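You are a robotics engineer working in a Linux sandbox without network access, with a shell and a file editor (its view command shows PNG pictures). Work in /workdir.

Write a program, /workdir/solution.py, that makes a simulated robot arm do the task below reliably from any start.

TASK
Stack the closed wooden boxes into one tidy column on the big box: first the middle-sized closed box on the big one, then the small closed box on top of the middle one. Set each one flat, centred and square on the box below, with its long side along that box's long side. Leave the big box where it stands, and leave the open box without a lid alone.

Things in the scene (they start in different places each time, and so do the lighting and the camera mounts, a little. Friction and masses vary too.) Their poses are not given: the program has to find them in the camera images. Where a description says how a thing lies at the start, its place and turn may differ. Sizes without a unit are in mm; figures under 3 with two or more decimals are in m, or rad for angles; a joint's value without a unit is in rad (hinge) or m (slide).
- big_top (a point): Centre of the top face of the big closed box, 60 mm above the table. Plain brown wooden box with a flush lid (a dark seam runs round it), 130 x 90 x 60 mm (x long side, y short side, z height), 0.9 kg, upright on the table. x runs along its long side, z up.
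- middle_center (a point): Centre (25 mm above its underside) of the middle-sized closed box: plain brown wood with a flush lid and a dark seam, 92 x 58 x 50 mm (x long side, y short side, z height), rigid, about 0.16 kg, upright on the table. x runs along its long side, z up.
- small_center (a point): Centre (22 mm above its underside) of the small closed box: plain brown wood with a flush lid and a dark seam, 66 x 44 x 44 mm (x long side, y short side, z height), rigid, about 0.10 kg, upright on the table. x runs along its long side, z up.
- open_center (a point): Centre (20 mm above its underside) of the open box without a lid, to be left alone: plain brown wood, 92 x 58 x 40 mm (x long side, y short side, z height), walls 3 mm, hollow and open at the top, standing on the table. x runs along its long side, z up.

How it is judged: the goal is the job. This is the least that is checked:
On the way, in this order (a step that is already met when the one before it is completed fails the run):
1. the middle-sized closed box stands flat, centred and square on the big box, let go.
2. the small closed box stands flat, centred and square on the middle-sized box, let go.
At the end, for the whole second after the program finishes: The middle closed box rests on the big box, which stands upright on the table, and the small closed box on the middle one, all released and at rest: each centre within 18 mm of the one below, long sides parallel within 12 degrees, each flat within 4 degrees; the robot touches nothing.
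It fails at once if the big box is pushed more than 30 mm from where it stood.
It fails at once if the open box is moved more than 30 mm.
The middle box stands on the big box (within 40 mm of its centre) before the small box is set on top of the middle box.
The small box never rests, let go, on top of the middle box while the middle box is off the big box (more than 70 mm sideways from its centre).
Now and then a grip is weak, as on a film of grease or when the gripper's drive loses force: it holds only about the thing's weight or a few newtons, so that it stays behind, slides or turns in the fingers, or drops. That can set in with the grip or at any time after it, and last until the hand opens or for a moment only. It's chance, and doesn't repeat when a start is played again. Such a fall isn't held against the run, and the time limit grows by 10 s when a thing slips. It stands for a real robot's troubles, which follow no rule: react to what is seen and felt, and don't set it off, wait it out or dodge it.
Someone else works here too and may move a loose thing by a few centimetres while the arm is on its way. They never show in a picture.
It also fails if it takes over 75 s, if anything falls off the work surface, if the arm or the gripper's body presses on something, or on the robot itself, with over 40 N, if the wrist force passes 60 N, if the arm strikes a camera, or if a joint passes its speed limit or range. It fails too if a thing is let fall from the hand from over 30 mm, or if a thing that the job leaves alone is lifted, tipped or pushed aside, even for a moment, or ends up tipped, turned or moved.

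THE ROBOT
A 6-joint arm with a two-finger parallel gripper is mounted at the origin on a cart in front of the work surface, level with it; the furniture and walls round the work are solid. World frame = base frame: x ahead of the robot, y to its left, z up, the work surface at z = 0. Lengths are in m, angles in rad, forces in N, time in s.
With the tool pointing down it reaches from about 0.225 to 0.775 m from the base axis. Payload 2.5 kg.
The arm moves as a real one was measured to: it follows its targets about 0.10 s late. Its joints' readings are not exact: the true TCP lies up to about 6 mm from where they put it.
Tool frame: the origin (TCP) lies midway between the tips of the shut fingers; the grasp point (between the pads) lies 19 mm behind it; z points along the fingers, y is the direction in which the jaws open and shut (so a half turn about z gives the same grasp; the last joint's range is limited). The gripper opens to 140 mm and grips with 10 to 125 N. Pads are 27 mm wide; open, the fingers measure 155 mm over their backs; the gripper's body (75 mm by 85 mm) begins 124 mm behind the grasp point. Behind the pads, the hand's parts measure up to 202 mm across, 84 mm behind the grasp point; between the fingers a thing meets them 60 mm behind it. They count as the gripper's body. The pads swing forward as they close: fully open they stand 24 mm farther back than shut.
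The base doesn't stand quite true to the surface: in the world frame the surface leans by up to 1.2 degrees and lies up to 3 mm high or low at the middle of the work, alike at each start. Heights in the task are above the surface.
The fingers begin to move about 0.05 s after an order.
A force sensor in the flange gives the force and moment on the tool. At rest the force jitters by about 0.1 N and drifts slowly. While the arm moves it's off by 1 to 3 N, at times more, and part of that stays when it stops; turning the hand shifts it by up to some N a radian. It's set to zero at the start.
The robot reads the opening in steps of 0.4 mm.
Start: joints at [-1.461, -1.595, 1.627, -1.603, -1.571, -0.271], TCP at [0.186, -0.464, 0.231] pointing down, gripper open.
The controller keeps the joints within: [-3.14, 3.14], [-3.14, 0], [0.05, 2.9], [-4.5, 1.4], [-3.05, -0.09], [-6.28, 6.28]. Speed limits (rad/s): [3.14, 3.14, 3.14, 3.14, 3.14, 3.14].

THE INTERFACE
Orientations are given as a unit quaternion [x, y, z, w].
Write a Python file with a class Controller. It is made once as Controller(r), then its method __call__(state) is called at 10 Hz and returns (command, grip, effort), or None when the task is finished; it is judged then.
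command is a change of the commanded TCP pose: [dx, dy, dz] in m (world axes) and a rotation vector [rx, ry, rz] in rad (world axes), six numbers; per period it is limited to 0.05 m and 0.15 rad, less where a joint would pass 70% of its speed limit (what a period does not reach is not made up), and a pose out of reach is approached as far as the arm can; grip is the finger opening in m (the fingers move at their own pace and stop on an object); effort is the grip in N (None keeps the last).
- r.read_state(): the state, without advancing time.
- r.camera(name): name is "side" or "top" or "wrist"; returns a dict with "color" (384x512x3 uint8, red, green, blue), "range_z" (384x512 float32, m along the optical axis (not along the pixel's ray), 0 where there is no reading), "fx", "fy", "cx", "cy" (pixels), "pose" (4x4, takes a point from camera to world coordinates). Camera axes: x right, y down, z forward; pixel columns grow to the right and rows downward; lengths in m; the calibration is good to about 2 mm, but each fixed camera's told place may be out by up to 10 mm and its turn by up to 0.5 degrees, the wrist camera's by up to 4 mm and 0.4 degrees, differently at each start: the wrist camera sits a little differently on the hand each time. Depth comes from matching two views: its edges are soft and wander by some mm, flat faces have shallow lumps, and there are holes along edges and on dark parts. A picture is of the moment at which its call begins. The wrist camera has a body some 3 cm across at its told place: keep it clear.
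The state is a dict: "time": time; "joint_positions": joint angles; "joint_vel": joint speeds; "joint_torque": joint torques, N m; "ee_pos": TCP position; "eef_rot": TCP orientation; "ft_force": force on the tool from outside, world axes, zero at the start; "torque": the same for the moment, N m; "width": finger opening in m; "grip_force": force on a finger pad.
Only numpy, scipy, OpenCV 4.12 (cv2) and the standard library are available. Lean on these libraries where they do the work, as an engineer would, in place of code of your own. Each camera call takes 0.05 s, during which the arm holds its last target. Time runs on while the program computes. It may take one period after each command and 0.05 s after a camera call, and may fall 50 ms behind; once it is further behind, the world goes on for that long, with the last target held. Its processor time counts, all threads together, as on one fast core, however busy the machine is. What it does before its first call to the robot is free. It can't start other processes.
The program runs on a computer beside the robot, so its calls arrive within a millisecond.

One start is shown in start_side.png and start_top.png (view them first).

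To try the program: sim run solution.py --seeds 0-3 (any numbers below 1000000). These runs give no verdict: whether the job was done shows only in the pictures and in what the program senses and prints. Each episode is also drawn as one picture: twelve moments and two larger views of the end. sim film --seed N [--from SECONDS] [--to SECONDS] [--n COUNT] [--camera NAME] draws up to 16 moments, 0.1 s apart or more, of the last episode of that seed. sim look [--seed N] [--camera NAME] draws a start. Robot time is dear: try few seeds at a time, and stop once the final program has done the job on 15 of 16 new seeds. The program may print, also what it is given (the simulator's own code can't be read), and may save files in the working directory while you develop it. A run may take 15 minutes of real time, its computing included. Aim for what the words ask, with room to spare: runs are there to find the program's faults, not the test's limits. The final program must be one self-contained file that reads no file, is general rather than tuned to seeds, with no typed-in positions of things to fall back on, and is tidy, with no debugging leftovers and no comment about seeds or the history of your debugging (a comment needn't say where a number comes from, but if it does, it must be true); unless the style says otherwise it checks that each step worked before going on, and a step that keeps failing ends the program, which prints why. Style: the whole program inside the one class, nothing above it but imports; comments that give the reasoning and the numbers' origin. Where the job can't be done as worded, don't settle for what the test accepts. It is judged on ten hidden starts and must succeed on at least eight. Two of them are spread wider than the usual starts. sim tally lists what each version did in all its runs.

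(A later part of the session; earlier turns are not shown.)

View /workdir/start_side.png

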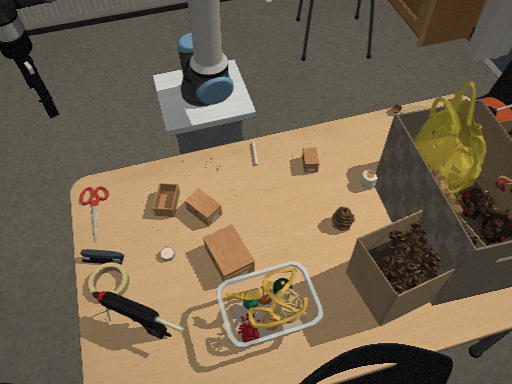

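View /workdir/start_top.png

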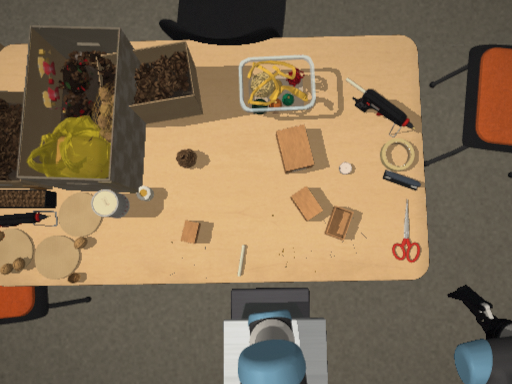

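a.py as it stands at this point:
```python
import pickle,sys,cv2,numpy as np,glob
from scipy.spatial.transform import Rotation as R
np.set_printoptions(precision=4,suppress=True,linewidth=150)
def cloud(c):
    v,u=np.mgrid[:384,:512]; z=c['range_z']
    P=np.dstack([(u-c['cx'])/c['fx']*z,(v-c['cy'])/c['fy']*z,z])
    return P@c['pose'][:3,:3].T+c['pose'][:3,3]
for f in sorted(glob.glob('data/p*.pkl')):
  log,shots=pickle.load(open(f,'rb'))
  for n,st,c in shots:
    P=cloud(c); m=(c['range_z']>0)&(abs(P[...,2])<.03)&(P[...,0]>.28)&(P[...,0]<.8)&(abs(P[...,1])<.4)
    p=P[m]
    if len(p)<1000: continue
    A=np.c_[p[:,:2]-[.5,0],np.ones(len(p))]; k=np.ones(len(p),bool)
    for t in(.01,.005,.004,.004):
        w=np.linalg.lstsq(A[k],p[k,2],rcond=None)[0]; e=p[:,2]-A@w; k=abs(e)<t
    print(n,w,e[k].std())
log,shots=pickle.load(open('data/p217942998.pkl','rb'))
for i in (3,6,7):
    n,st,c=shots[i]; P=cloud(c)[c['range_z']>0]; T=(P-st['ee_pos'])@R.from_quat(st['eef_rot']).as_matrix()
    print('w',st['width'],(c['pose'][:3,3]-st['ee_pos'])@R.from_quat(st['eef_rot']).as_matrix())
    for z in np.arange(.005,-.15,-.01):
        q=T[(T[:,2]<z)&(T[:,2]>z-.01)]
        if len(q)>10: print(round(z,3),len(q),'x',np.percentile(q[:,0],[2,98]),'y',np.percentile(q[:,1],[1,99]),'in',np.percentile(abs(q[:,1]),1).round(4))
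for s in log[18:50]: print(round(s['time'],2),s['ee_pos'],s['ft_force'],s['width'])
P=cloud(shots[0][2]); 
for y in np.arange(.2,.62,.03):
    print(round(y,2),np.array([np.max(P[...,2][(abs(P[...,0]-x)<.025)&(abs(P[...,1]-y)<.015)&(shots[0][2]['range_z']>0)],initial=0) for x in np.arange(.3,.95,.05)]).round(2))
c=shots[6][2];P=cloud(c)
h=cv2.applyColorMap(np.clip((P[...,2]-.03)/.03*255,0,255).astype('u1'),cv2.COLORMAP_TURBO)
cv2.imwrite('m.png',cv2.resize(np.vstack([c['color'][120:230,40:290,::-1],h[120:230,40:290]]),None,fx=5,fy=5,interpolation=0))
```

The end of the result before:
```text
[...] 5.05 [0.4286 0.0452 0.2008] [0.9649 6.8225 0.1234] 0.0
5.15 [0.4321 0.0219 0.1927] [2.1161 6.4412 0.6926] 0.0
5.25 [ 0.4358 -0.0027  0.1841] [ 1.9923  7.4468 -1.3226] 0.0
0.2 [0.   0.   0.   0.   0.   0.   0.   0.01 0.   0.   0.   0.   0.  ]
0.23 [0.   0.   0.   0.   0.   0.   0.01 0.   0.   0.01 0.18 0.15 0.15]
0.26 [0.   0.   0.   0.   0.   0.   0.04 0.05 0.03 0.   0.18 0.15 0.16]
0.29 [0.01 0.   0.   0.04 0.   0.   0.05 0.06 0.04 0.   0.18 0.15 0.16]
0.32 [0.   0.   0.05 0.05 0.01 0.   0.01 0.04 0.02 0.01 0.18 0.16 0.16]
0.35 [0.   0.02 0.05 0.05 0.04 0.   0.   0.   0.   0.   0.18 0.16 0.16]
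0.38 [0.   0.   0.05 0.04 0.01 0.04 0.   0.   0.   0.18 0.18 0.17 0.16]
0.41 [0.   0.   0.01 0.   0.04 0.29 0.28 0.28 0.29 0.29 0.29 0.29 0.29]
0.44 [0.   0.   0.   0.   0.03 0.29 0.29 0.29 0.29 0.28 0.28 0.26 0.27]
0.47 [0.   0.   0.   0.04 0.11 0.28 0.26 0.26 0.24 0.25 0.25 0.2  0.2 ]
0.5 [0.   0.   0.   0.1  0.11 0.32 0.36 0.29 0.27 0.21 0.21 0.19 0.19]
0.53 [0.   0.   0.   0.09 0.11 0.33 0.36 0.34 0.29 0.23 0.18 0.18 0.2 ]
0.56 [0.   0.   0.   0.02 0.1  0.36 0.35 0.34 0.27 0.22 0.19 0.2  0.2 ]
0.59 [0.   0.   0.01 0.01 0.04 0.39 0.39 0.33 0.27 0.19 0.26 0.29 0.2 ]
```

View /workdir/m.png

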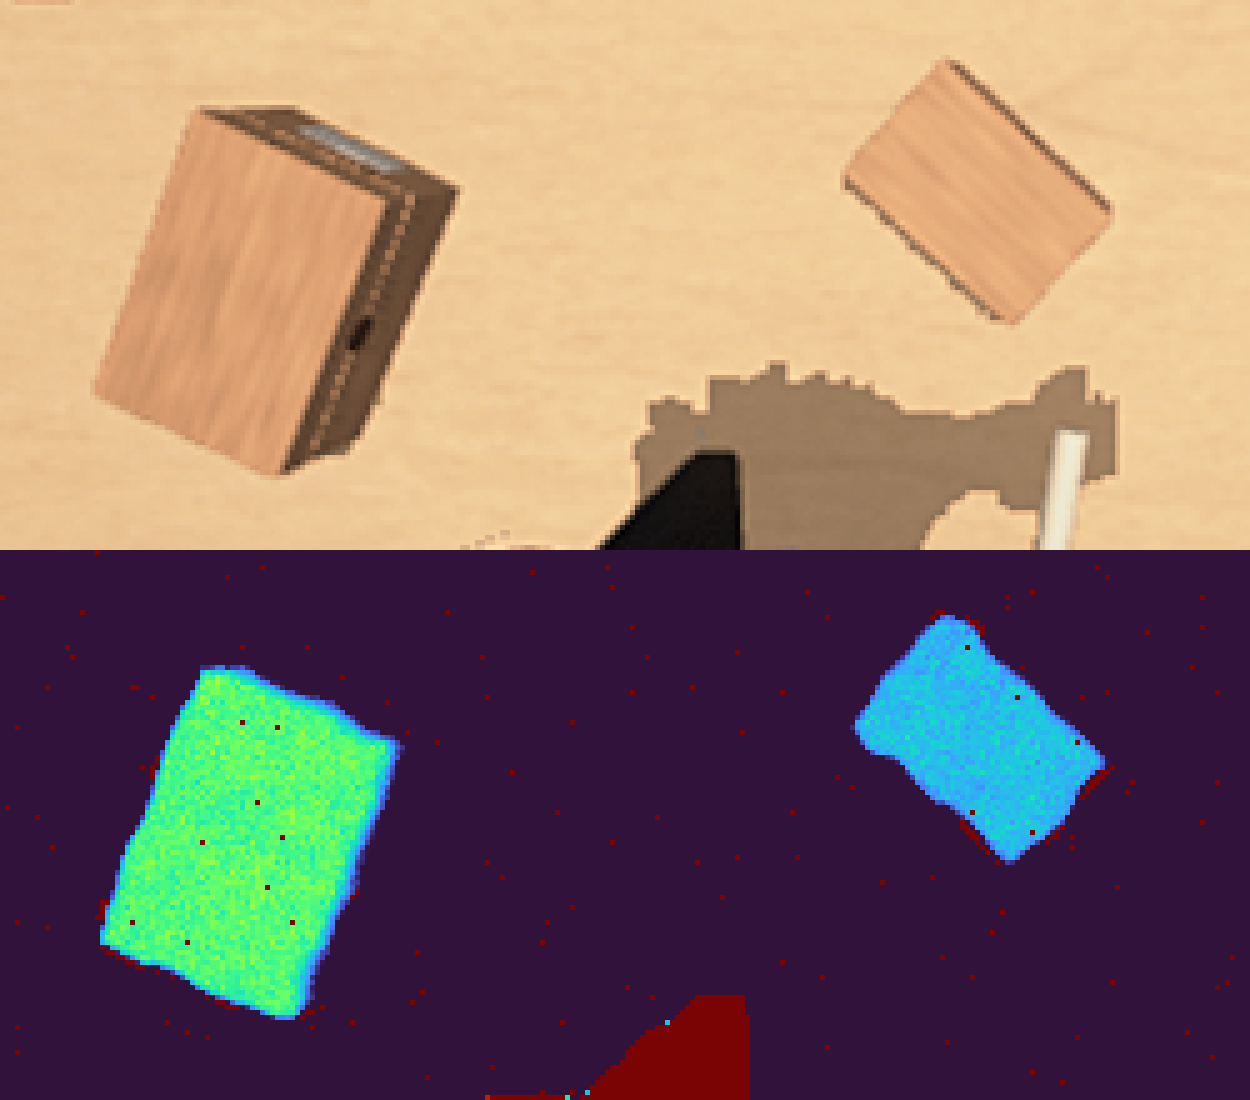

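```bash
cd /workdir; cat > b.py <<'E'
import pickle,cv2,numpy as np
from scipy.spatial.transform import Rotation as R
exec(open('a.py').read().split('for f in')[0])
log,shots=pickle.load(open('data/p217942998.pkl','rb'))
ims=[]
for i in (3,6,7):
    n,st,c=shots[i]; m=cv2.erode((c['color'].max(2)<60).astype('u1'),np.ones((3,3)))>0
    P=cloud(c)[(c['range_z']>0)&m]; T=(P-st['ee_pos'])@R.from_quat(st['eef_rot']).as_matrix()
    T=T[(abs(T[:,0])<.03)&(T[:,2]<.01)]
    im=np.full((560,720,3),255,'u1')
    for k in range(0,720,30): im[:,k]=200
    for k in range(0,560,30): im[k]=200
    im[:,360]=(0,0,255); im[510]=(0,0,255)
    for x,y,z in T: cv2.circle(im,(int(360+y*3000),int(510+z*3000)),1,(0,0,0),-1)
    ims.append(im)
cv2.imwrite('m.png',np.hstack(ims))
E
python3 b.py
```

View /workdir/m.png

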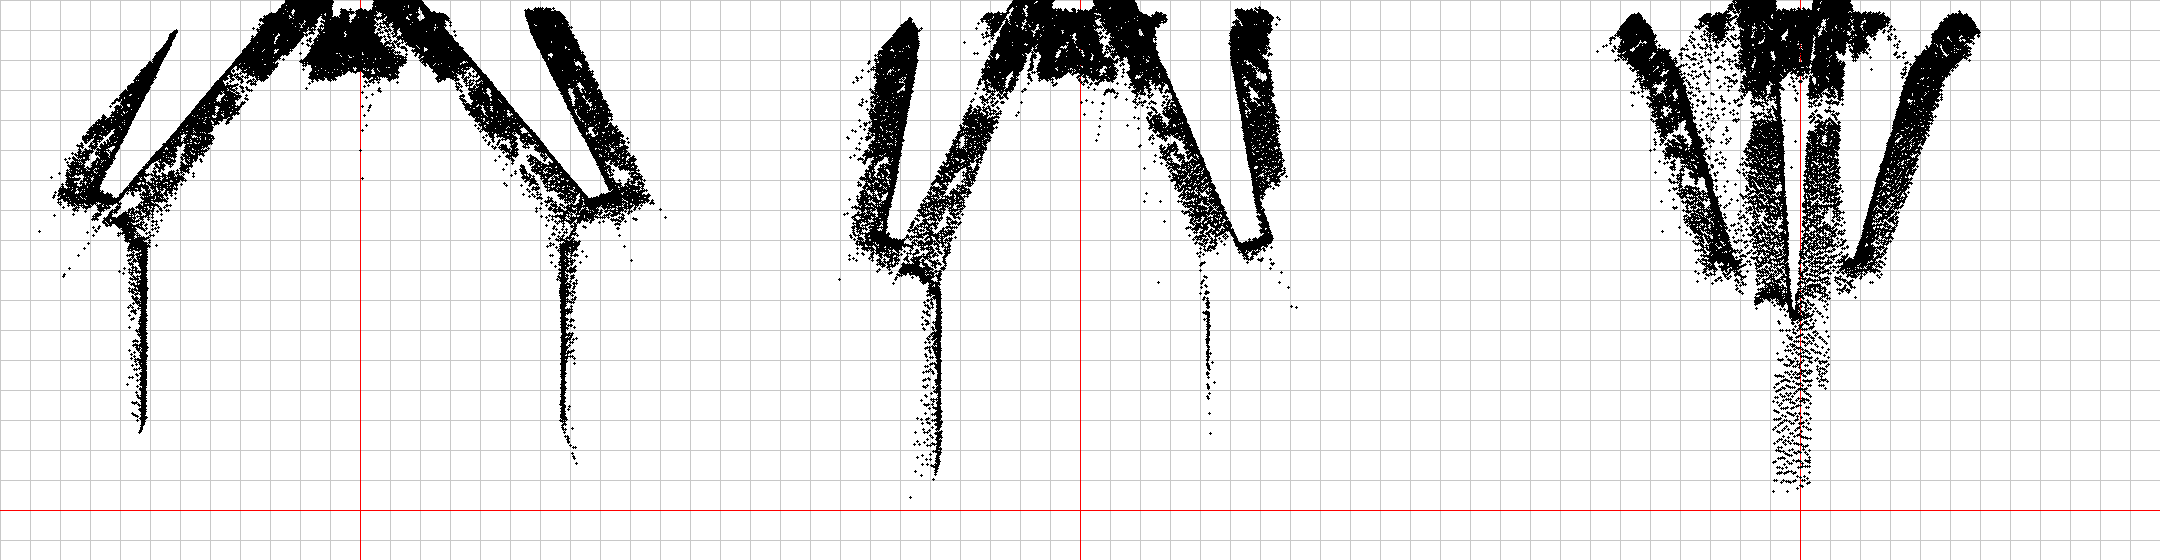

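```bash
cd /workdir; cat > solution.py <<'E'
from types import SimpleNamespace

import cv2
import numpy as np
from scipy.optimize import least_squares
from scipy.spatial.transform import Rotation, Slerp


class Controller:
    """Stacks the middle box on the big one and the small box on the middle one.

    The boxes have nearly the table's colour, so they are found in depth. The
    top camera says roughly where to look; whatever the hand acts on is measured
    with the wrist camera, whose errors it shares. A box's pose is the 4x4 frame
    of its upper face: origin at the centre, x along the long side, z outwards.
    The job is a generator that yields one command per period.
    """

    # Long side, short side and height, from the task.
    SIZE = {"big": (0.130, 0.090, 0.060),
            "middle": (0.092, 0.058, 0.050),
            "small": (0.066, 0.044, 0.044)}

    PERIOD = 0.1
    REACH = (0.26, 0.76)    # a little inside the stated 0.225 to 0.775 m
    OPEN = 0.140
    EFFORT = 40.0           # 25 times the middle box's weight
    TIP_GAP = 0.013         # fingertips over the support: twice the arm's 6 mm error
    LOOK_HEIGHT = 0.10      # TCP over a box when looking: it stays clear of the fingers' image
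    CARRY_GAP = 0.025       # under a carried box; covers the top camera's height error
    TRIES = 5

    class GiveUp(Exception):
        """A step kept failing; the message says which."""

    def __init__(self, r):
        self.r = r
        self.job = self.run()
        self.state = None
        self.target = None      # the commanded TCP pose
        self.opening = self.OPEN
        self.boxes = {}         # latest pose of each box
        self.table = None       # z = table . (x, y, 1)
        self.scene = None       # points on everything that stood on the table at the start

    def __call__(self, state):
        self.state = state
        try:
            return next(self.job, None)
        except self.GiveUp as reason:
            self.say(f"giving up: {reason}")
            return None

    def say(self, text):
        print(f"{self.state['time']:5.1f} s  {text}")

    # ------------------------------------------------------------------ frames

    @staticmethod
    def frame(position=(0, 0, 0), rotation=np.eye(3)):
        pose = np.eye(4)
        pose[:3, :3], pose[:3, 3] = rotation, position
        return pose

    @classmethod
    def shift(cls, x=0.0, y=0.0, z=0.0, yaw=0.0):
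        return cls.frame((x, y, z), Rotation.from_euler("z", yaw).as_matrix())

    @staticmethod
    def local(pose, points):
        return (points - pose[:3, 3]) @ pose[:3, :3]

    @staticmethod
    def yaw(pose):
        return np.arctan2(pose[1, 0], pose[0, 0])

    @staticmethod
    def wrap(angle, period=2 * np.pi):
        return (angle + period / 2) % period - period / 2

    @classmethod
    def misfit(cls, a, b):
        """Sideways offset, rise, turn (a half turn counts as none) and tilt of b from a."""
        d = np.linalg.inv(a) @ b
        return SimpleNamespace(offset=np.hypot(d[0, 3], d[1, 3]), rise=d[2, 3],
                               turn=np.degrees(abs(cls.wrap(cls.yaw(d), np.pi))),
                               tilt=np.degrees(np.arccos(min(d[2, 2], 1.0))))

    @classmethod
    def hand_over(cls, face, height, yaw=0.0):
        """The TCP pose that points at a face from a height above it."""
        return face @ cls.shift(z=height, yaw=yaw) @ np.diag([1.0, -1.0, -1.0, 1.0])

    @classmethod
    def tcp(cls, state):
        return cls.frame(state["ee_pos"], Rotation.from_quat(state["eef_rot"]).as_matrix())

    def table_z(self, point):
        return point[..., :2] @ self.table[:2] + self.table[2]

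    # -------------------------------------------------------------- perception

    def picture(self, name="wrist"):
        """One picture as world points, with the TCP pose of the same moment."""
        hand = self.tcp(self.r.read_state())
        cam = self.r.camera(name)
        # The median takes out speckle and one-pixel holes but leaves edges in place.
        depth = cv2.medianBlur(cam["range_z"], 3)
        to_world = cam["pose"][:3].copy()
        k = np.array([[cam["fx"], 0, cam["cx"]], [0, cam["fy"], cam["cy"]], [0, 0, 1]])
        to_world[:, :3] = to_world[:, :3] @ np.linalg.inv(k)
        v, u = np.indices(depth.shape, dtype=np.float32)
        points = cv2.transform(cv2.merge([u * depth, v * depth, depth]), to_world)
        return SimpleNamespace(points=points, valid=depth > 0, depth=depth, color=cam["color"],
                               pose=cam["pose"], k=k, hand=hand)

    def project(self, view, points):
        p = self.local(view.pose, points) @ view.k.T
        return p[..., :2] / p[..., 2:]

    def window(self, view, centre, radius):
        """The part of a picture that shows a level square round a point."""
        corners = centre + radius * np.array([[1, 1, 0], [1, -1, 0], [-1, 1, 0], [-1, -1, 0]])
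        pixels = np.clip(self.project(view, corners), 0, view.depth.shape[::-1]).astype(int)
        (u0, v0), (u1, v1) = pixels.min(0), pixels.max(0)
        return np.s_[v0:v1, u0:u1] if min(u1 - u0, v1 - v0) > 10 else None

    def fit_table(self, view):
        """The table's plane as this picture shows it; the band narrows onto it."""
        p = view.points[::4, ::4][view.valid[::4, ::4]].astype(float)
        p = p[(np.hypot(p[:, 0], p[:, 1]) < 0.85) & (np.abs(p[:, 2]) < 0.03)]
        a = np.c_[p[:, :2], np.ones(len(p))]
        plane = np.array([0, 0, np.median(p[:, 2])])
        for band in (0.015, 0.008, 0.005, 0.004):
            near = np.abs(a @ plane - p[:, 2]) < band
            plane = np.linalg.lstsq(a[near], p[near, 2], rcond=None)[0]
        return plane

    def survey(self):
        """Rough poses of each box from the top camera, the likeliest first."""
        view = self.picture("top")
        self.table = self.fit_table(view)
        height = (view.points[..., 2] - self.table_z(view.points)).astype(np.float32)
        radius = np.hypot(view.points[..., 0], view.points[..., 1])
        # The arm is parked beside the table, so what lies ahead of it is the scene.
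        solid = cv2.erode(view.valid.astype(np.uint8), np.ones((3, 3))) > 0
        own = np.linalg.norm(view.points[..., :2] - view.hand[:2, 3], axis=2) < 0.14
        self.scene = view.points[solid & (height > 0.012) & (radius < 1.0)
                                 & (view.points[..., 0] > 0.2) & ~own]
        red, _, blue = cv2.split(view.color.astype(np.float32))
        bare = view.valid & (np.abs(height) < 0.005)
        wood = (red > 1.15 * blue) & (red > 0.45 * np.median(red[bare]))
        height[~view.valid] = np.nan
        return {name: self.match_template(view, height, wood, size)
                for name, size in self.SIZE.items()}

    def match_template(self, view, height, wood, size):
        """Places with a wooden patch of the box's size and height and a low rim round it."""
        cell, cells = 0.004, 281     # about one pixel of the top camera
        axis = (np.arange(cells) - cells // 2) * cell
        grid = np.dstack(np.meshgrid(axis + 0.45, axis))
        lifted = np.dstack([grid, self.table_z(grid) + size[2]])
        pixels = self.project(view, lifted).astype(np.float32)
        top = (wood & (np.abs(height - size[2]) < 0.008)).astype(np.float32)
        high = (height > 0.6 * size[2]).astype(np.float32)
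        top, high = (cv2.remap(m, pixels, None, cv2.INTER_LINEAR) for m in (top, high))

        def patch(margin, yaw):
            mask = np.zeros((47, 47), np.float32)
            sides = [(s + 2 * margin) / cell - 1 for s in size[:2]]
            corners = cv2.boxPoints(((23, 23), sides, np.degrees(yaw)))
            return cv2.fillConvexPoly(mask, np.round(corners * 16).astype(np.int32), 1, shift=4)

        yaws = np.radians(np.arange(0, 180, 10))
        scores = []
        for yaw in yaws:
            inside, rim = patch(-0.002, yaw), patch(0.012, yaw) - patch(0.003, yaw)
            scores.append(cv2.filter2D(top, -1, inside / inside.sum())
                          - cv2.filter2D(high, -1, rim / rim.sum()))
        best, which = np.max(scores, axis=0), np.argmax(scores, axis=0)
        best[(np.linalg.norm(grid, axis=2) > self.REACH[1]) | (grid[..., 0] < 0.2)] = 0
        found = []
        while best.max() > 0.3 and len(found) < 3:
            i = np.unravel_index(best.argmax(), best.shape)
            found.append(self.shift(*lifted[i], yaw=yaws[which[i]]))
            best[np.linalg.norm(grid - grid[i], axis=2) < 0.05] = 0
        return found

    def flat_patches(self, view, centre, radius):
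        """A frame on each flat, upward patch above the table near a point, the nearest first."""
        win = self.window(view, centre, radius + 0.06)
        if win is None:
            return []
        points, valid = view.points[win], view.valid[win]
        weight = cv2.GaussianBlur(valid.astype(np.float32), (0, 0), 2)
        smooth = cv2.GaussianBlur(points * valid[..., None], (0, 0), 2) / (weight[..., None] + 1e-6)
        normal = np.cross(*np.gradient(smooth, axis=(0, 1)))
        area = np.linalg.norm(normal, axis=2) + 1e-12
        normal /= area[..., None]
        # Unit normals that agree keep their length when averaged; at edges they do not.
        flat = np.linalg.norm(cv2.blur(normal, (5, 5)), axis=2) > 0.99
        mask = (valid & flat & (normal[..., 2] > 0.6)
                & (points[..., 2] - self.table_z(points) > 0.02))
        count, labels = cv2.connectedComponents(mask.astype(np.uint8), connectivity=4)
        areas = np.bincount(labels.ravel(), area.ravel(), count)
        patches = []
        for label in np.flatnonzero(areas[1:] > 0.02 ** 2) + 1:
            p = points[labels == label].astype(float)
            mean = p.mean(0)
            if np.linalg.norm(mean - centre) < radius:
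                z, y, _ = np.linalg.eigh(np.cov(p.T))[1].T
                z = z * np.sign(z[2])
                patches.append(self.frame(mean, np.c_[np.cross(y, z), y, z]))
        return sorted(patches, key=lambda f: np.linalg.norm(f[:3, 3] - centre))

    def fit_face(self, view, plane, size, known=False):
        """Fits a rectangle of the given size to the outline of what lies in a plane.

        Only outline behind which the camera sees something lower is a real edge,
        so the face may be partly hidden. If known, the plane's frame is the
        face's last pose and settles whatever the visible edges leave open.
        """
        half = np.array(size[:2]) / 2
        win = self.window(view, plane[:3, 3], np.hypot(*half) + 0.025)
        if win is None:
            return None
        p, valid = self.local(plane, view.points[win]), view.valid[win]
        if known:
            # The arm's error changes from place to place, so the level is taken afresh.
            near = valid & (np.abs(p) < [*(half - 0.003), 0.006]).all(2)
            if near.sum() < 50:
                return None
            level = np.median(p[near, 2])
            plane, p = plane @ self.shift(z=level), p - [0, 0, level]
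        eye = self.local(plane, view.pose[:3, 3])
        with np.errstate(divide="ignore", invalid="ignore"):
            hit = eye[:2] + (p[..., :2] - eye[:2]) * eye[2] / (eye[2] - p[..., 2:])

        def grown(mask, pixels):
            return cv2.dilate(mask.astype(np.uint8), np.ones((2 * pixels + 1,) * 2)) > 0

        # 2.5 mm is about three times the wrist camera's noise; its edges are 2 to 3 pixels soft.
        hidden = grown(valid & (p[..., 2] > 0.005), 3)
        on = valid & (np.abs(p[..., 2]) < 0.0025) & ~hidden
        below = valid & (p[..., 2] <= -0.0025) & ~hidden
        _, labels = cv2.connectedComponents(on.astype(np.uint8), connectivity=4)
        seed = on & (np.abs(hit) < (half if known else 0.015)).all(2)
        if seed.sum() < 50:
            return None
        face = np.isin(labels, labels[seed]) & on
        outline = face & grown(~cv2.morphologyEx(face.astype(np.uint8), cv2.MORPH_CLOSE,
                                                 np.ones((3, 3))).astype(bool), 1)
        edge = hit[outline & grown(below, 2) & ~grown(hidden, 1)]
        if len(edge) < 30:
            return None

        start = np.zeros(3)
        if not known:
            middle, sides, angle = cv2.minAreaRect(hit[face].astype(np.float32))
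            start = np.array([*middle, np.radians(angle + 90 * (sides[0] < sides[1]))])

        def beyond(x, points):
            """How far points lie outside the rectangle at x = (centre, angle)."""
            c, s = np.cos(x[2]), np.sin(x[2])
            return (np.abs((points - x[:2]) @ [[c, -s], [s, c]]) - half).max(-1)

        # Residuals in mm. A known face is held to its old turn, which a full view gave.
        pull = np.array([500, 500, 200]) if known else np.array([100, 100, 5])
        x = least_squares(lambda x: np.r_[1000 * beyond(x, edge), pull * (x - start)], start,
                          loss="soft_l1", f_scale=1.5, x_scale=[1, 1, 20], ftol=1e-4).x
        stray = np.mean(np.abs(beyond(x, edge)) > 0.004)
        holes = np.sum(beyond(x, hit[below]) < -0.003) / face.sum()
        spill = np.mean(beyond(x, hit[face]) > 0.003)
        self.quality = (stray, holes, spill, len(edge), np.median(beyond(x, edge)))
        if stray > 0.25 or holes > 0.06 or spill > 0.1:
            return None
        return plane @ self.shift(x[0], x[1], yaw=self.wrap(x[2], np.pi))

    def find_face(self, view, size, guess, radius):
        """The pose of a face of this size within a radius of a guess, or None."""
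        for plane in self.flat_patches(view, guess[:3, 3], radius):
            face = self.fit_face(view, plane, size)
            if face is not None:
                # Of the two equal readings of a rectangle, keep the one nearer the guess.
                return face @ self.shift(yaw=np.pi * (face[:3, 0] @ guess[:3, 0] < 0))
        return None

    def neighbours(self, view, face, size):
        """Points on whatever stands round a box, apart from the box and the hand."""
        points = view.points
        height = points[..., 2] - self.table_z(points)
        p, eye = self.local(face, points), self.local(face, view.pose[:3, 3])
        half = np.array(size[:2]) / 2 + 0.004
        with np.errstate(divide="ignore", invalid="ignore"):
            hit = eye[:2] + (p[..., :2] - eye[:2]) * eye[2] / (eye[2] - p[..., 2:])
        box = (np.abs(p[..., :2]) < half).all(2) | (np.abs(hit) < half).all(2)
        hand = self.local(view.hand, points)[..., 2] < 0.005
        # Widened, because soft edges smear false points down to the table.
        own = cv2.dilate((view.valid & hand).astype(np.uint8), np.ones((11, 11))) > 0
        near = np.hypot(p[..., 0], p[..., 1]) < 0.16
        return points[view.valid & near & (height > 0.005) & ~box & ~own]

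    # ------------------------------------------------------------------ motion

    def step(self, pose=None):
        """The command that takes the target to a pose."""
        pose = self.target if pose is None else pose
        turn = Rotation.from_matrix(pose[:3, :3] @ self.target[:3, :3].T).as_rotvec()
        command = np.r_[pose[:3, 3] - self.target[:3, 3], turn]
        self.target = pose
        return command, self.opening, self.EFFORT

    def wait(self, periods):
        for _ in range(periods):
            yield self.step()

    def move(self, goal, speed=0.35, stop=None):
        """Moves in a line, easing in and out. Returns False if stop() ended it early."""
        start = self.target
        # Yaw goes through the forward direction, so the last joint never winds up.
        yaws = self.yaw(start), self.yaw(goal)
        lean = Slerp([0, 1], Rotation.from_matrix(
            [(self.shift(yaw=-y) @ p)[:3, :3] for y, p in zip(yaws, (start, goal))]))
        angle = abs(yaws[1] - yaws[0]) + (lean(1) * lean(0).inv()).magnitude()
        distance = np.linalg.norm(goal[:3, 3] - start[:3, 3])
        # The easing peaks at 1.5 times its mean speed and accelerates by 6 d / t^2,
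        # here held to 1.5 m/s^2. Turning at 1.2 rad/s is inside the 0.15 rad a period.
        duration = max(1.5 * distance / speed, 1.5 * angle / 1.2, 2 * np.sqrt(distance), 0.1)
        for t in np.linspace(0, 1, int(np.ceil(duration / self.PERIOD)) + 1)[1:]:
            u = min(t * t * (3 - 2 * t), 1.0)
            position = (1 - u) * start[:3, 3] + u * goal[:3, 3]
            radius = np.hypot(*position[:2])
            position[:2] *= np.clip(radius, *self.REACH) / radius
            pose = self.shift(*position, yaw=(1 - u) * yaws[0] + u * yaws[1])
            yield self.step(pose @ self.frame(rotation=lean(u).as_matrix()))
            if stop is not None and stop():
                return False
        return True

    def settle(self):
        """Waits out the arm's 0.1 s lag, and takes up anything the controller cut off."""
        yield from self.wait(2)
        error = self.misfit(self.target, self.tcp(self.state))
        if max(error.offset, abs(error.rise)) > 0.003:
            yield from self.wait(2)
            goal, self.target = self.target, self.tcp(self.state)
            yield from self.move(goal)
            yield from self.wait(2)

    def rise(self, z, speed=0.25, stop=None):
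        gap = max(z - self.target[2, 3], 0)
        return gap == 0 or (yield from self.move(self.shift(z=gap) @ self.target, speed, stop))

    def top_along(self, a, b, radius, skip=None):
        """The highest thing within a radius of the way from a to b, apart from box skip."""
        def near(points, margin):
            way = b[:2] - a[:2]
            t = np.clip((points[:, :2] - a[:2]) @ way / (way @ way + 1e-9), 0, 1)
            return np.linalg.norm(points[:, :2] - a[:2] - t[:, None] * way, axis=1) < margin

        tops = [self.table_z(a), *self.scene[near(self.scene, radius), 2]]
        for name, face in self.boxes.items():
            if name != skip and near(face[None, :3, 3], radius + self.SIZE[name][0] / 2)[0]:
                tops.append(face[2, 3])
        return max(tops)

    def travel(self, goal):
        """Takes the empty hand to a pose, over whatever is in the way."""
        z = self.top_along(self.target[:3, 3], goal[:3, 3], 0.10) + 0.03
        yield from self.rise(z)
        yield from self.move(self.shift(z=max(z - goal[2, 3], 0)) @ goal)
        yield from self.settle()

    # ------------------------------------------------------------------- steps

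    def outward(self, face):
        """Of a face's two equal frames, the one that puts the camera away from the arm."""
        return face @ self.shift(yaw=np.pi * (face[:2, 0] @ face[:2, 3] < 0))

    def look_at(self, name, guess):
        """Holds the camera over a guess and measures the box. Returns (pose, picture)."""
        self.opening = self.OPEN
        level = self.shift(*guess[:3, 3], yaw=self.yaw(guess))
        yield from self.travel(self.hand_over(self.outward(level), self.LOOK_HEIGHT))
        for _ in range(2):
            view = self.picture()
            self.table = self.fit_table(view)
            face = self.find_face(view, self.SIZE[name], guess, 0.09)
            if face is not None:
                self.boxes[name] = self.outward(face)
                return self.boxes[name], view
            yield from self.wait(1)
        return None, view

    def locate(self, name):
        """Measures a box where it was last seen, or else at the survey's other guesses."""
        known = [self.boxes[name]] if name in self.boxes else []
        for guess in known + self.guesses[name][1:]:
            face, view = yield from self.look_at(name, guess)
            if face is not None:
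                return face, view
        raise self.GiveUp(f"cannot find the {name} box")

    @classmethod
    def pad_setback(cls, opening):
        """How far the tips stand behind the TCP: 24 mm when open, swinging on an arc."""
        return 0.024 * (opening / cls.OPEN) ** 2

    def clearance(self, hand, opening, points):
        """Sideways room between the hand, coming down to a pose, and some points."""
        p = self.local(hand, points)
        # Each part: how far behind the TCP it begins, its x range and its half width in y.
        parts = [(0.0, -0.0135, 0.0135, opening / 2 + 0.0075),     # pads
                 (0.07, -0.02, 0.02, opening / 2 + 0.031),         # knuckles
                 (0.143, -0.0375, 0.0375, 0.065),                  # body and links
                 (0.20, 0.0, 0.09, 0.03)]                          # camera
        room = np.full(len(p), 1.0)
        for back, x0, x1, y in parts:
            dx = np.maximum(np.maximum(x0 - p[:, 0], p[:, 0] - x1), 0)
            gap = np.hypot(dx, np.maximum(np.abs(p[:, 1]) - y, 0))
            room = np.where(p[:, 2] < 0.006 - back, np.minimum(room, gap), room)
        # A few stray depth points are not an obstacle.
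        return np.sort(np.r_[room, np.ones(6)])[5]

    def plan_grasp(self, view, face, size):
        """The grasp with room for the fingers that is nearest the plain one.

        The plain grasp is central, across the short side, with the camera outwards.
        """
        points = np.vstack([self.neighbours(view, face, size)[::2],
                            self.scene[self.scene[:, 2] > face[2, 3] + 0.04]])
        points = points[np.linalg.norm(points[:, :2] - face[:2, 3], axis=1) < 0.16]
        options = []
        for quarter in range(4):
            span, length = (size[1], size[0]) if quarter % 2 == 0 else (size[0], size[1])
            depth = min(size[2], 0.05) - self.TIP_GAP + self.pad_setback(span)
            for along in np.array([0, -0.5, 0.5, -1, 1]) * (length / 2 - 0.016):
                grip = self.hand_over(np.eye(4), -depth, quarter * np.pi / 2) @ self.shift(x=along)
                hand = face @ grip
                inward = hand[:2, 0] @ hand[:2, 3] / np.hypot(*hand[:2, 3]) < -0.2
                for play in (0.018, 0.012, 0.007):
                    room = self.clearance(hand, span + 2 * play, points)
                    # In metres of room: more than 15 mm outside the fingers gains nothing.
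                    merit = (min(room, play, 0.015) + 0.1 * min(room, 0.015) + 0.01 * play
                             - 0.004 * (quarter % 2) - 0.002 * inward - 0.15 * abs(along))
                    options.append(SimpleNamespace(merit=merit, room=room, grip=grip, span=span,
                                                   opening=span + 2 * play))
        roomy = [o for o in options if o.room > 0.003]
        return max(roomy, key=lambda o: o.merit, default=None)

    def force_change(self, rest):
        return self.state["ft_force"] - rest

    def open_hand(self, opening):
        self.opening = opening
        for _ in range(10):
            yield self.step()
            if self.state["width"] > opening - 0.003:
                break

    def pick(self, name, face, view):
        """Closes the fingers on a box. Returns the hold, or None if it has to be tried anew."""
        size = self.SIZE[name]
        for _ in range(3):
            grasp = self.plan_grasp(view, face, size)
            if grasp is None:
                self.say(f"no room for the fingers round the {name} box")
                return None
            above = face @ grasp.grip @ self.shift(z=grasp.grip[2, 3] - 0.025)
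            self.opening = grasp.opening
            if self.misfit(self.target, above).turn > 30:
                yield from self.move(self.shift(z=self.target[2, 3] - above[2, 3]) @ above)
            yield from self.move(above, 0.25)
            yield from self.settle()
            # Someone may have moved the box or a neighbour while the arm was coming.
            view, planned = self.picture(), face
            face = self.find_face(view, size, planned, 0.08)
            if face is None:
                return None
            self.boxes[name] = face
            moved = self.misfit(planned, face)
            room = self.clearance(face @ grasp.grip, grasp.opening, self.neighbours(view, face, size))
            self.say(f"pick {name} moved {moved} room {grasp.room:.3f} {room:.3f} open {grasp.opening:.3f} {grasp.grip[:3, 3]}")
            if moved.offset < 0.005 and moved.turn < 6 and room > min(grasp.room / 2, 0.006):
                break
        else:
            return None

        rest = self.state["ft_force"]

        def upset():
            if np.linalg.norm(self.force_change(rest)) > 8:     # moving alone gives up to 3 N
                return True
            now = self.find_face(self.picture(), size, face, 0.06)
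            if now is None:
                return False
            moved = self.misfit(face, now)
            return moved.offset > 0.006 or moved.turn > 10

        if not (yield from self.move(face @ grasp.grip, 0.15, upset)):
            self.say(f"the {name} box moved or the hand touched something on the way down")
            yield from self.move(above, 0.2)
            return None
        yield from self.wait(1)
        self.opening = 0.0
        for _ in range(10):
            width = self.state["width"]
            yield self.step()
            if width < grasp.opening - 0.004 and width - self.state["width"] < 0.0005:
                break
        hold = SimpleNamespace(name=name, size=size, grasp=grasp, face=np.linalg.inv(grasp.grip))
        if abs(self.state["width"] - grasp.span) < 0.005 and self.see_held(hold):
            return hold
        self.say(f"the fingers did not close on the {name} box as planned")
        yield from self.release(hold)
        return None

    def see_held(self, hold):
        """Updates the held box's pose in the hand. False if it is not seen there."""
        view = self.picture()
        face = self.find_face(view, hold.size, view.hand @ hold.face, 0.045)
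        if face is not None:
            hold.face = np.linalg.inv(view.hand) @ face
            self.boxes[hold.name] = face
        return face is not None

    def release(self, hold):
        """Opens no wider than the grasp had room for, and draws the fingers off the box."""
        yield from self.open_hand(hold.grasp.opening)
        yield from self.move(self.target @ self.shift(z=-0.06), 0.2)

    def set_down(self, hold, spot):
        """Lowers the held box until the support takes it; spot is where its face should end."""
        goal = spot @ np.linalg.inv(hold.face)
        yield from self.move(self.shift(z=0.004) @ goal, 0.12)
        yield from self.wait(2)
        rest = self.state["ft_force"]
        for _ in range(14):
            yield self.step(self.shift(z=-0.001) @ self.target)
            if self.force_change(rest)[2] > 3:
                self.say(f"contact at {self.state['ee_pos'][2] - goal[2, 3]:.4f}")
                self.boxes[hold.name] = spot
                yield self.step(self.shift(z=self.state["ee_pos"][2] - self.target[2, 3]) @ self.target)
                return True
        return False

    def transfer(self, hold, below):
        """Carries the held box to the box below and sets it on it."""
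        first = hold.face

        def slipping():
            seen = self.see_held(hold)
            m = self.misfit(first, hold.face)
            self.say(f"   {seen} w {self.state['width']:.4f} g {self.state['grip_force']:.1f} off {m.offset:.4f} rise {m.rise:.4f} turn {m.turn:.1f} tilt {m.tilt:.1f} f {self.state['ft_force'].round(1)} z {self.state['ee_pos'][2]:.3f}")
            return self.state["width"] < hold.grasp.span - 0.01

        def spot():
            spots = [self.boxes[below] @ self.shift(z=hold.size[2], yaw=y) for y in (0, np.pi)]
            return max(spots, key=lambda s: (s @ np.linalg.inv(hold.face))[:2, 0] @ s[:2, 3])

        goal = spot() @ np.linalg.inv(hold.face)
        under = hold.size[2] + hold.grasp.grip[2, 3]
        z = self.top_along(self.target[:3, 3], goal[:3, 3], 0.075, hold.name) + under + self.CARRY_GAP
        if not ((yield from self.rise(z, 0.2, slipping))
                and (yield from self.move(self.shift(z=z - goal[2, 3]) @ goal, 0.35, slipping))):
            self.say(f"lost the {hold.name} box")
            return
        yield from self.settle()
        slipping()
        base = self.fit_face(self.picture(), self.boxes[below], self.SIZE[below], known=True)
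        self.say(f"base {base is not None and self.misfit(self.boxes[below], base)} {self.quality}")
        if base is not None:
            self.boxes[below] = base
        yield from self.set_down(hold, spot())
        yield from self.release(hold)

    def stack(self, name, below):
        for _ in range(self.TRIES):
            face, view = yield from self.locate(name)
            base = self.fit_face(view, self.boxes[below], self.SIZE[below], known=True)
            error = self.misfit(self.boxes[below] if base is None else base, face)
            if (error.offset < 0.006 and error.turn < 4 and error.tilt < 3
                    and abs(error.rise - self.SIZE[name][2]) < 0.006):
                self.say(f"the {name} box stands on the {below} box {error} {base is not None}")
                return
            hold = yield from self.pick(name, face, view)
            if hold is not None:
                yield from self.transfer(hold, below)
        raise self.GiveUp(f"the {name} box is not on the {below} box after {self.TRIES} tries")

    def run(self):
        self.target = self.tcp(self.state)
        self.guesses = self.survey()
        self.boxes = {name: found[0] for name, found in self.guesses.items() if found}
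        yield from self.locate("big")
        yield from self.stack("middle", "big")
        yield from self.stack("small", "middle")
E
cat > devtail.py <<'E'

import pickle, time as _t
_Base = Controller
class Controller(_Base):
    def __init__(s, r):
        s.rec=[]; s.log=[]; s.msgs=[]
        class P:
            def read_state(_): return r.read_state()
            def camera(_, n):
                st=r.read_state(); c=r.camera(n); s.rec.append((n,st,c)); return c
        super().__init__(P())
    def __call__(s, st):
        s.log.append(st)
        try: out=super().__call__(st)
        except Exception:
            import traceback; print(traceback.format_exc()); out=None
        if out is None or st['time']>72:
            import zlib
            f='data/r%08x.pkl'%zlib.crc32(s.rec[0][2]['pose'].tobytes())
            pickle.dump((s.log,s.rec),open(f,'wb')); print(f); return None
        return out
E
cat > off.py <<'E'
import pickle,sys,time,numpy as np,cv2
from solution import Controller
np.set_printoptions(precision=4,suppress=True,linewidth=150)
class Fake:
    def read_state(s): return s.shot[1]
    def camera(s,n): return s.shot[2]
def load(f):
    log,shots=pickle.load(open(f,'rb')); r=Fake(); c=Controller(r); c.state=log[0]; r.shot=shots[0]
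    return log,shots,r,c
E
cat > t1.py <<'E'
from off import *
import glob
for f in glob.glob('data/p*'):
    log,shots,r,c=load(f); t=time.process_time(); g=c.survey(); print(time.process_time()-t)
    for n in g: print(n,[(p[:3,3],round(np.degrees(c.yaw(p)))) for p in g[n]])
    for sh in shots[3:]:
        if sh[0]!='wrist': continue
        r.shot=sh; t=time.process_time(); v=c.picture(); c.table=c.fit_table(v); t0=time.process_time()-t
        for n in g:
            c.quality=None; t=time.process_time(); F=c.find_face(v,c.SIZE[n],g[n][0],.08)
            print('  ',n,None if F is None else (F[:3,3],F[:3,2],round(np.degrees(c.yaw(F)),1)),c.quality and np.array(c.quality),round(t0,3),round(time.process_time()-t,3))
E
OMP_NUM_THREADS=1 python3 t1.py
```

```text
3.32507438
big [(array([ 0.694 , -0.136 ,  0.0645]), 50), (array([ 0.654 , -0.172 ,  0.0643]), 40)]
middle [(array([ 0.534 , -0.14  ,  0.0525]), 70)]
small [(array([0.546 , 0.008 , 0.0454]), 50), (array([ 0.538 , -0.124 ,  0.0464]), 0), (array([ 0.53  , -0.176 ,  0.0467]), 0)]
   big (array([ 0.6823, -0.1331,  0.0573]), array([-0.0031,  0.0025,  1.    ]), np.float64(42.4)) [  0.       0.       0.     231.      -0.0005] 0.007 0.032
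   middle (array([ 0.5239, -0.1381,  0.0467]), array([-0.0028,  0.0072,  1.    ]), np.float64(72.2)) [  0.0902   0.0021   0.     244.      -0.0027] 0.007 0.031
   small (array([0.5301, 0.0072, 0.0399]), array([-0.0025, -0.0057,  1.    ]), np.float64(59.6)) [  0.0581   0.0036   0.     155.      -0.0021] 0.007 0.026
   big (array([ 0.6866, -0.1324,  0.0556]), array([0.0066, 0.0031, 1.    ]), np.float64(42.4)) [  0.   0.   0. 148.  -0.] 0.007 0.022
   middle (array([ 0.5272, -0.1394,  0.0457]), array([0.0005, 0.008 , 1.    ]), np.float64(73.1)) [  0.0524   0.0021   0.     267.      -0.0023] 0.007 0.022
   small (array([0.535 , 0.0069, 0.0383]), array([-0.0054,  0.0156,  0.9999]), np.float64(58.1)) [  0.1282   0.0057   0.     195.      -0.0028] 0.007 0.024
   big (array([ 0.6835, -0.1339,  0.0569]), array([-0.0005,  0.0058,  1.    ]), np.float64(42.3)) [  0.   0.   0. 192.   0.] 0.008 0.03
   middle (array([ 0.5418, -0.1489,  0.0465]), array([-0.0084,  0.0064,  0.9999]), np.float64(73.5)) [  0.0126   0.       0.     317.      -0.0024] 0.008 0.03
   small (array([0.5325, 0.0059, 0.0395]), array([-0.0035,  0.0069,  1.    ]), np.float64(59.2)) [  0.0041   0.       0.     243.      -0.0018] 0.008 0.026
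3.9175054069999993
big [(array([0.678 , 0.104 , 0.0567]), 140), (array([0.638 , 0.136 , 0.0562]), 140)]
middle [(array([0.426, 0.344, 0.043]), 150)]
small [(array([0.45  , 0.128 , 0.0383]), 50), (array([0.406 , 0.356 , 0.0367]), 60), (array([0.45  , 0.332 , 0.0373]), 60)]
   big (array([0.682 , 0.1038, 0.058 ]), array([0.0003, 0.0084, 1.    ]), np.float64(143.2)) [  0.0373   0.0004   0.     161.      -0.0003] 0.006 0.033
   middle None None 0.006 0.007
   small None None 0.006 0.014
   big (array([0.6805, 0.1309, 0.0536]), array([0.001 , 0.0076, 1.    ]), np.float64(53.7)) [  0.   0.   0. 156.   0.] 0.006 0.024
   middle (array([0.4247, 0.3346, 0.0425]), array([0.0016, 0.0067, 1.    ]), np.float64(154.3)) [  0.0456   0.0004   0.     241.      -0.0018] 0.006 0.022
   small (array([0.4564, 0.1231, 0.0378]), array([ 0.0073, -0.0005,  1.    ]), np.float64(48.2)) [  0.1376   0.0048   0.     189.      -0.0028] 0.006 0.02
   big (array([0.6776, 0.1281, 0.0568]), array([-0.0048,  0.0026,  1.    ]), np.float64(53.9)) [  0.   0.   0. 166.  -0.] 0.007 0.024
   middle None None 0.007 0.001
   small (array([0.4534, 0.1217, 0.04  ]), array([-0.0051,  0.0044,  1.    ]), np.float64(46.9)) [  0.       0.       0.     238.      -0.0017] 0.007 0.021
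```

```bash
cd /workdir; python3 - <<'E'
s=open('solution.py').read()
s=s.replace("        self.r = r\n","        cv2.setNumThreads(1)    # processor time of all threads counts against the clock\n        self.r = r\n")
s=s.replace("""        half = np.array(size[:2]) / 2
        win""","""        half = np.array(size[:2]) / 2 - 0.002    # soft edges make a face look this much smaller
        win""")
s=s.replace("""        self.quality = (stray, holes, spill, len(edge), np.median(beyond(x, edge)))
        if stray > 0.25 or holes > 0.06 or spill > 0.1:
""","""        seen = cv2.contourArea(cv2.convexHull(hit[face].astype(np.float32))) / (4 * half.prod())
        self.quality = (stray, holes, spill, len(edge), np.median(beyond(x, edge)), seen)
        if stray > 0.25 or holes > 0.06 or spill > 0.1 or (seen < 0.8 and not known):
""")
open('solution.py','w').write(s)
E
OMP_NUM_THREADS=1 python3 -m cProfile -s tottime t1.py | head -48
```

```text
3.173187149
big [(array([ 0.694 , -0.136 ,  0.0645]), 50), (array([ 0.654 , -0.172 ,  0.0643]), 40)]
middle [(array([ 0.534 , -0.14  ,  0.0525]), 70)]
small [(array([0.546 , 0.008 , 0.0454]), 50), (array([ 0.538 , -0.124 ,  0.0464]), 0), (array([ 0.53  , -0.176 ,  0.0467]), 0)]
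   big None [  0.       0.       0.     231.       0.0003   0.7622] 0.008 0.034
   middle (array([ 0.5242, -0.1383,  0.0467]), array([-0.0028,  0.0072,  1.    ]), np.float64(72.7)) [  0.       0.       0.     244.      -0.0007   1.0385] 0.008 0.028
   small (array([0.5303, 0.0072, 0.0399]), array([-0.0025, -0.0057,  1.    ]), np.float64(59.9)) [  0.       0.       0.     155.      -0.0002   1.0807] 0.008 0.028
   big None [  0.       0.       0.     148.      -0.       0.1986] 0.007 0.028
   middle (array([ 0.5274, -0.1392,  0.0457]), array([0.0005, 0.008 , 1.    ]), np.float64(73.2)) [  0.       0.       0.     267.      -0.0003   1.0621] 0.007 0.024
   small (array([0.5343, 0.0067, 0.0383]), array([-0.0054,  0.0156,  0.9999]), np.float64(57.9)) [  0.       0.       0.     195.      -0.0008   1.0285] 0.007 0.022
   big None [  0.       0.       0.     192.       0.       0.2062] 0.008 0.032
   middle (array([ 0.5422, -0.149 ,  0.0465]), array([-0.0084,  0.0064,  0.9999]), np.float64(73.2)) [  0.       0.       0.     317.      -0.0004   1.0685] 0.008 0.027
   small (array([0.5325, 0.0056, 0.0395]), array([-0.0035,  0.0069,  1.    ]), np.float64(59.1)) [  0.       0.       0.     243.       0.0001   1.1169] 0.008 0.024
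3.194493285
big [(array([0.678 , 0.104 , 0.0567]), 140), (array([0.638 , 0.136 , 0.0562]), 140)]
middle [(array([0.426, 0.344, 0.043]), 150)]
small [(array([0.45  , 0.128 , 0.0383]), 50), (array([0.406 , 0.356 , 0.0367]), 60), (array([0.45  , 0.332 , 0.0373]), 60)]
   big None [  0.       0.       0.     161.      -0.0002   0.4234] 0.007 0.023
   middle None None 0.007 0.004
   small None None 0.007 0.008
   big None [  0.       0.       0.     156.       0.       0.2089] 0.006 0.03
   middle (array([0.4249, 0.3344, 0.0425]), array([0.0016, 0.0067, 1.    ]), np.float64(154.3)) [  0.       0.       0.     241.       0.0002   1.088 ] 0.006 0.02
   small (array([0.4565, 0.1234, 0.0378]), array([ 0.0073, -0.0005,  1.    ]), np.float64(48.4)) [  0.       0.       0.0008 189.      -0.0008   1.0621] 0.006 0.017
   big None [  0.       0.       0.     166.      -0.       0.2131] 0.007 0.021
   middle None None 0.007 0.002
   small (array([0.4533, 0.1216, 0.04  ]), array([-0.0051,  0.0044,  1.    ]), np.float64(47.4)) [  0.       0.       0.     238.       0.0003   1.1055] 0.007 0.02
         648861 function calls (632310 primitive calls) in 8.256 seconds

   Ordered by: internal time

   ncalls  tottime  percall  cumtime  percall filename:lineno(function)
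      216    6.077    0.028    6.077    0.028 {filter2D}
     2150    0.221    0.000    0.221    0.000 {method 'reduce' of 'numpy.ufunc' objects}
       18    0.127    0.007    0.127    0.007 {method 'argmax' of 'numpy.ndarray' objects}
      488    0.093    0.000    0.093    0.000 {built-in method marshal.loads}
    88/85    0.091    0.001    0.097    0.001 {built-in method _imp.create_dynamic}
       18    0.051    0.003    0.183    0.010 solution.py:190(flat_patches)
        6    0.048    0.008    6.523    1.087 solution.py:158(match_template)
    88/56    0.043    0.000    0.475    0.008 {built-in method _imp.exec_dynamic}
      802    0.041    0.000    0.131    0.000 _linalg.py:2623(norm)
       72    0.039    0.001    0.039    0.001 solution.py:70(local)
       16    0.033    0.002    0.236    0.015 solution.py:217(fit_face)
        2    0.026    0.013    6.630    3.315 solution.py:140(survey)
        2    0.025    0.012    0.025    0.012 {built-in method _pickle.load}
  697/112    0.023    0.000    0.058    0.001 _parser.py:511(_parse)
  709/670    0.022    0.000    0.072    0.000 {built-in method builtins.__build_class__}
      968    0.022    0.000    0.022    0.000 {method 'read' of '_io.BufferedReader' objects}
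       41    0.021    0.001    0.021    0.001 {built-in method builtins.compile}
```

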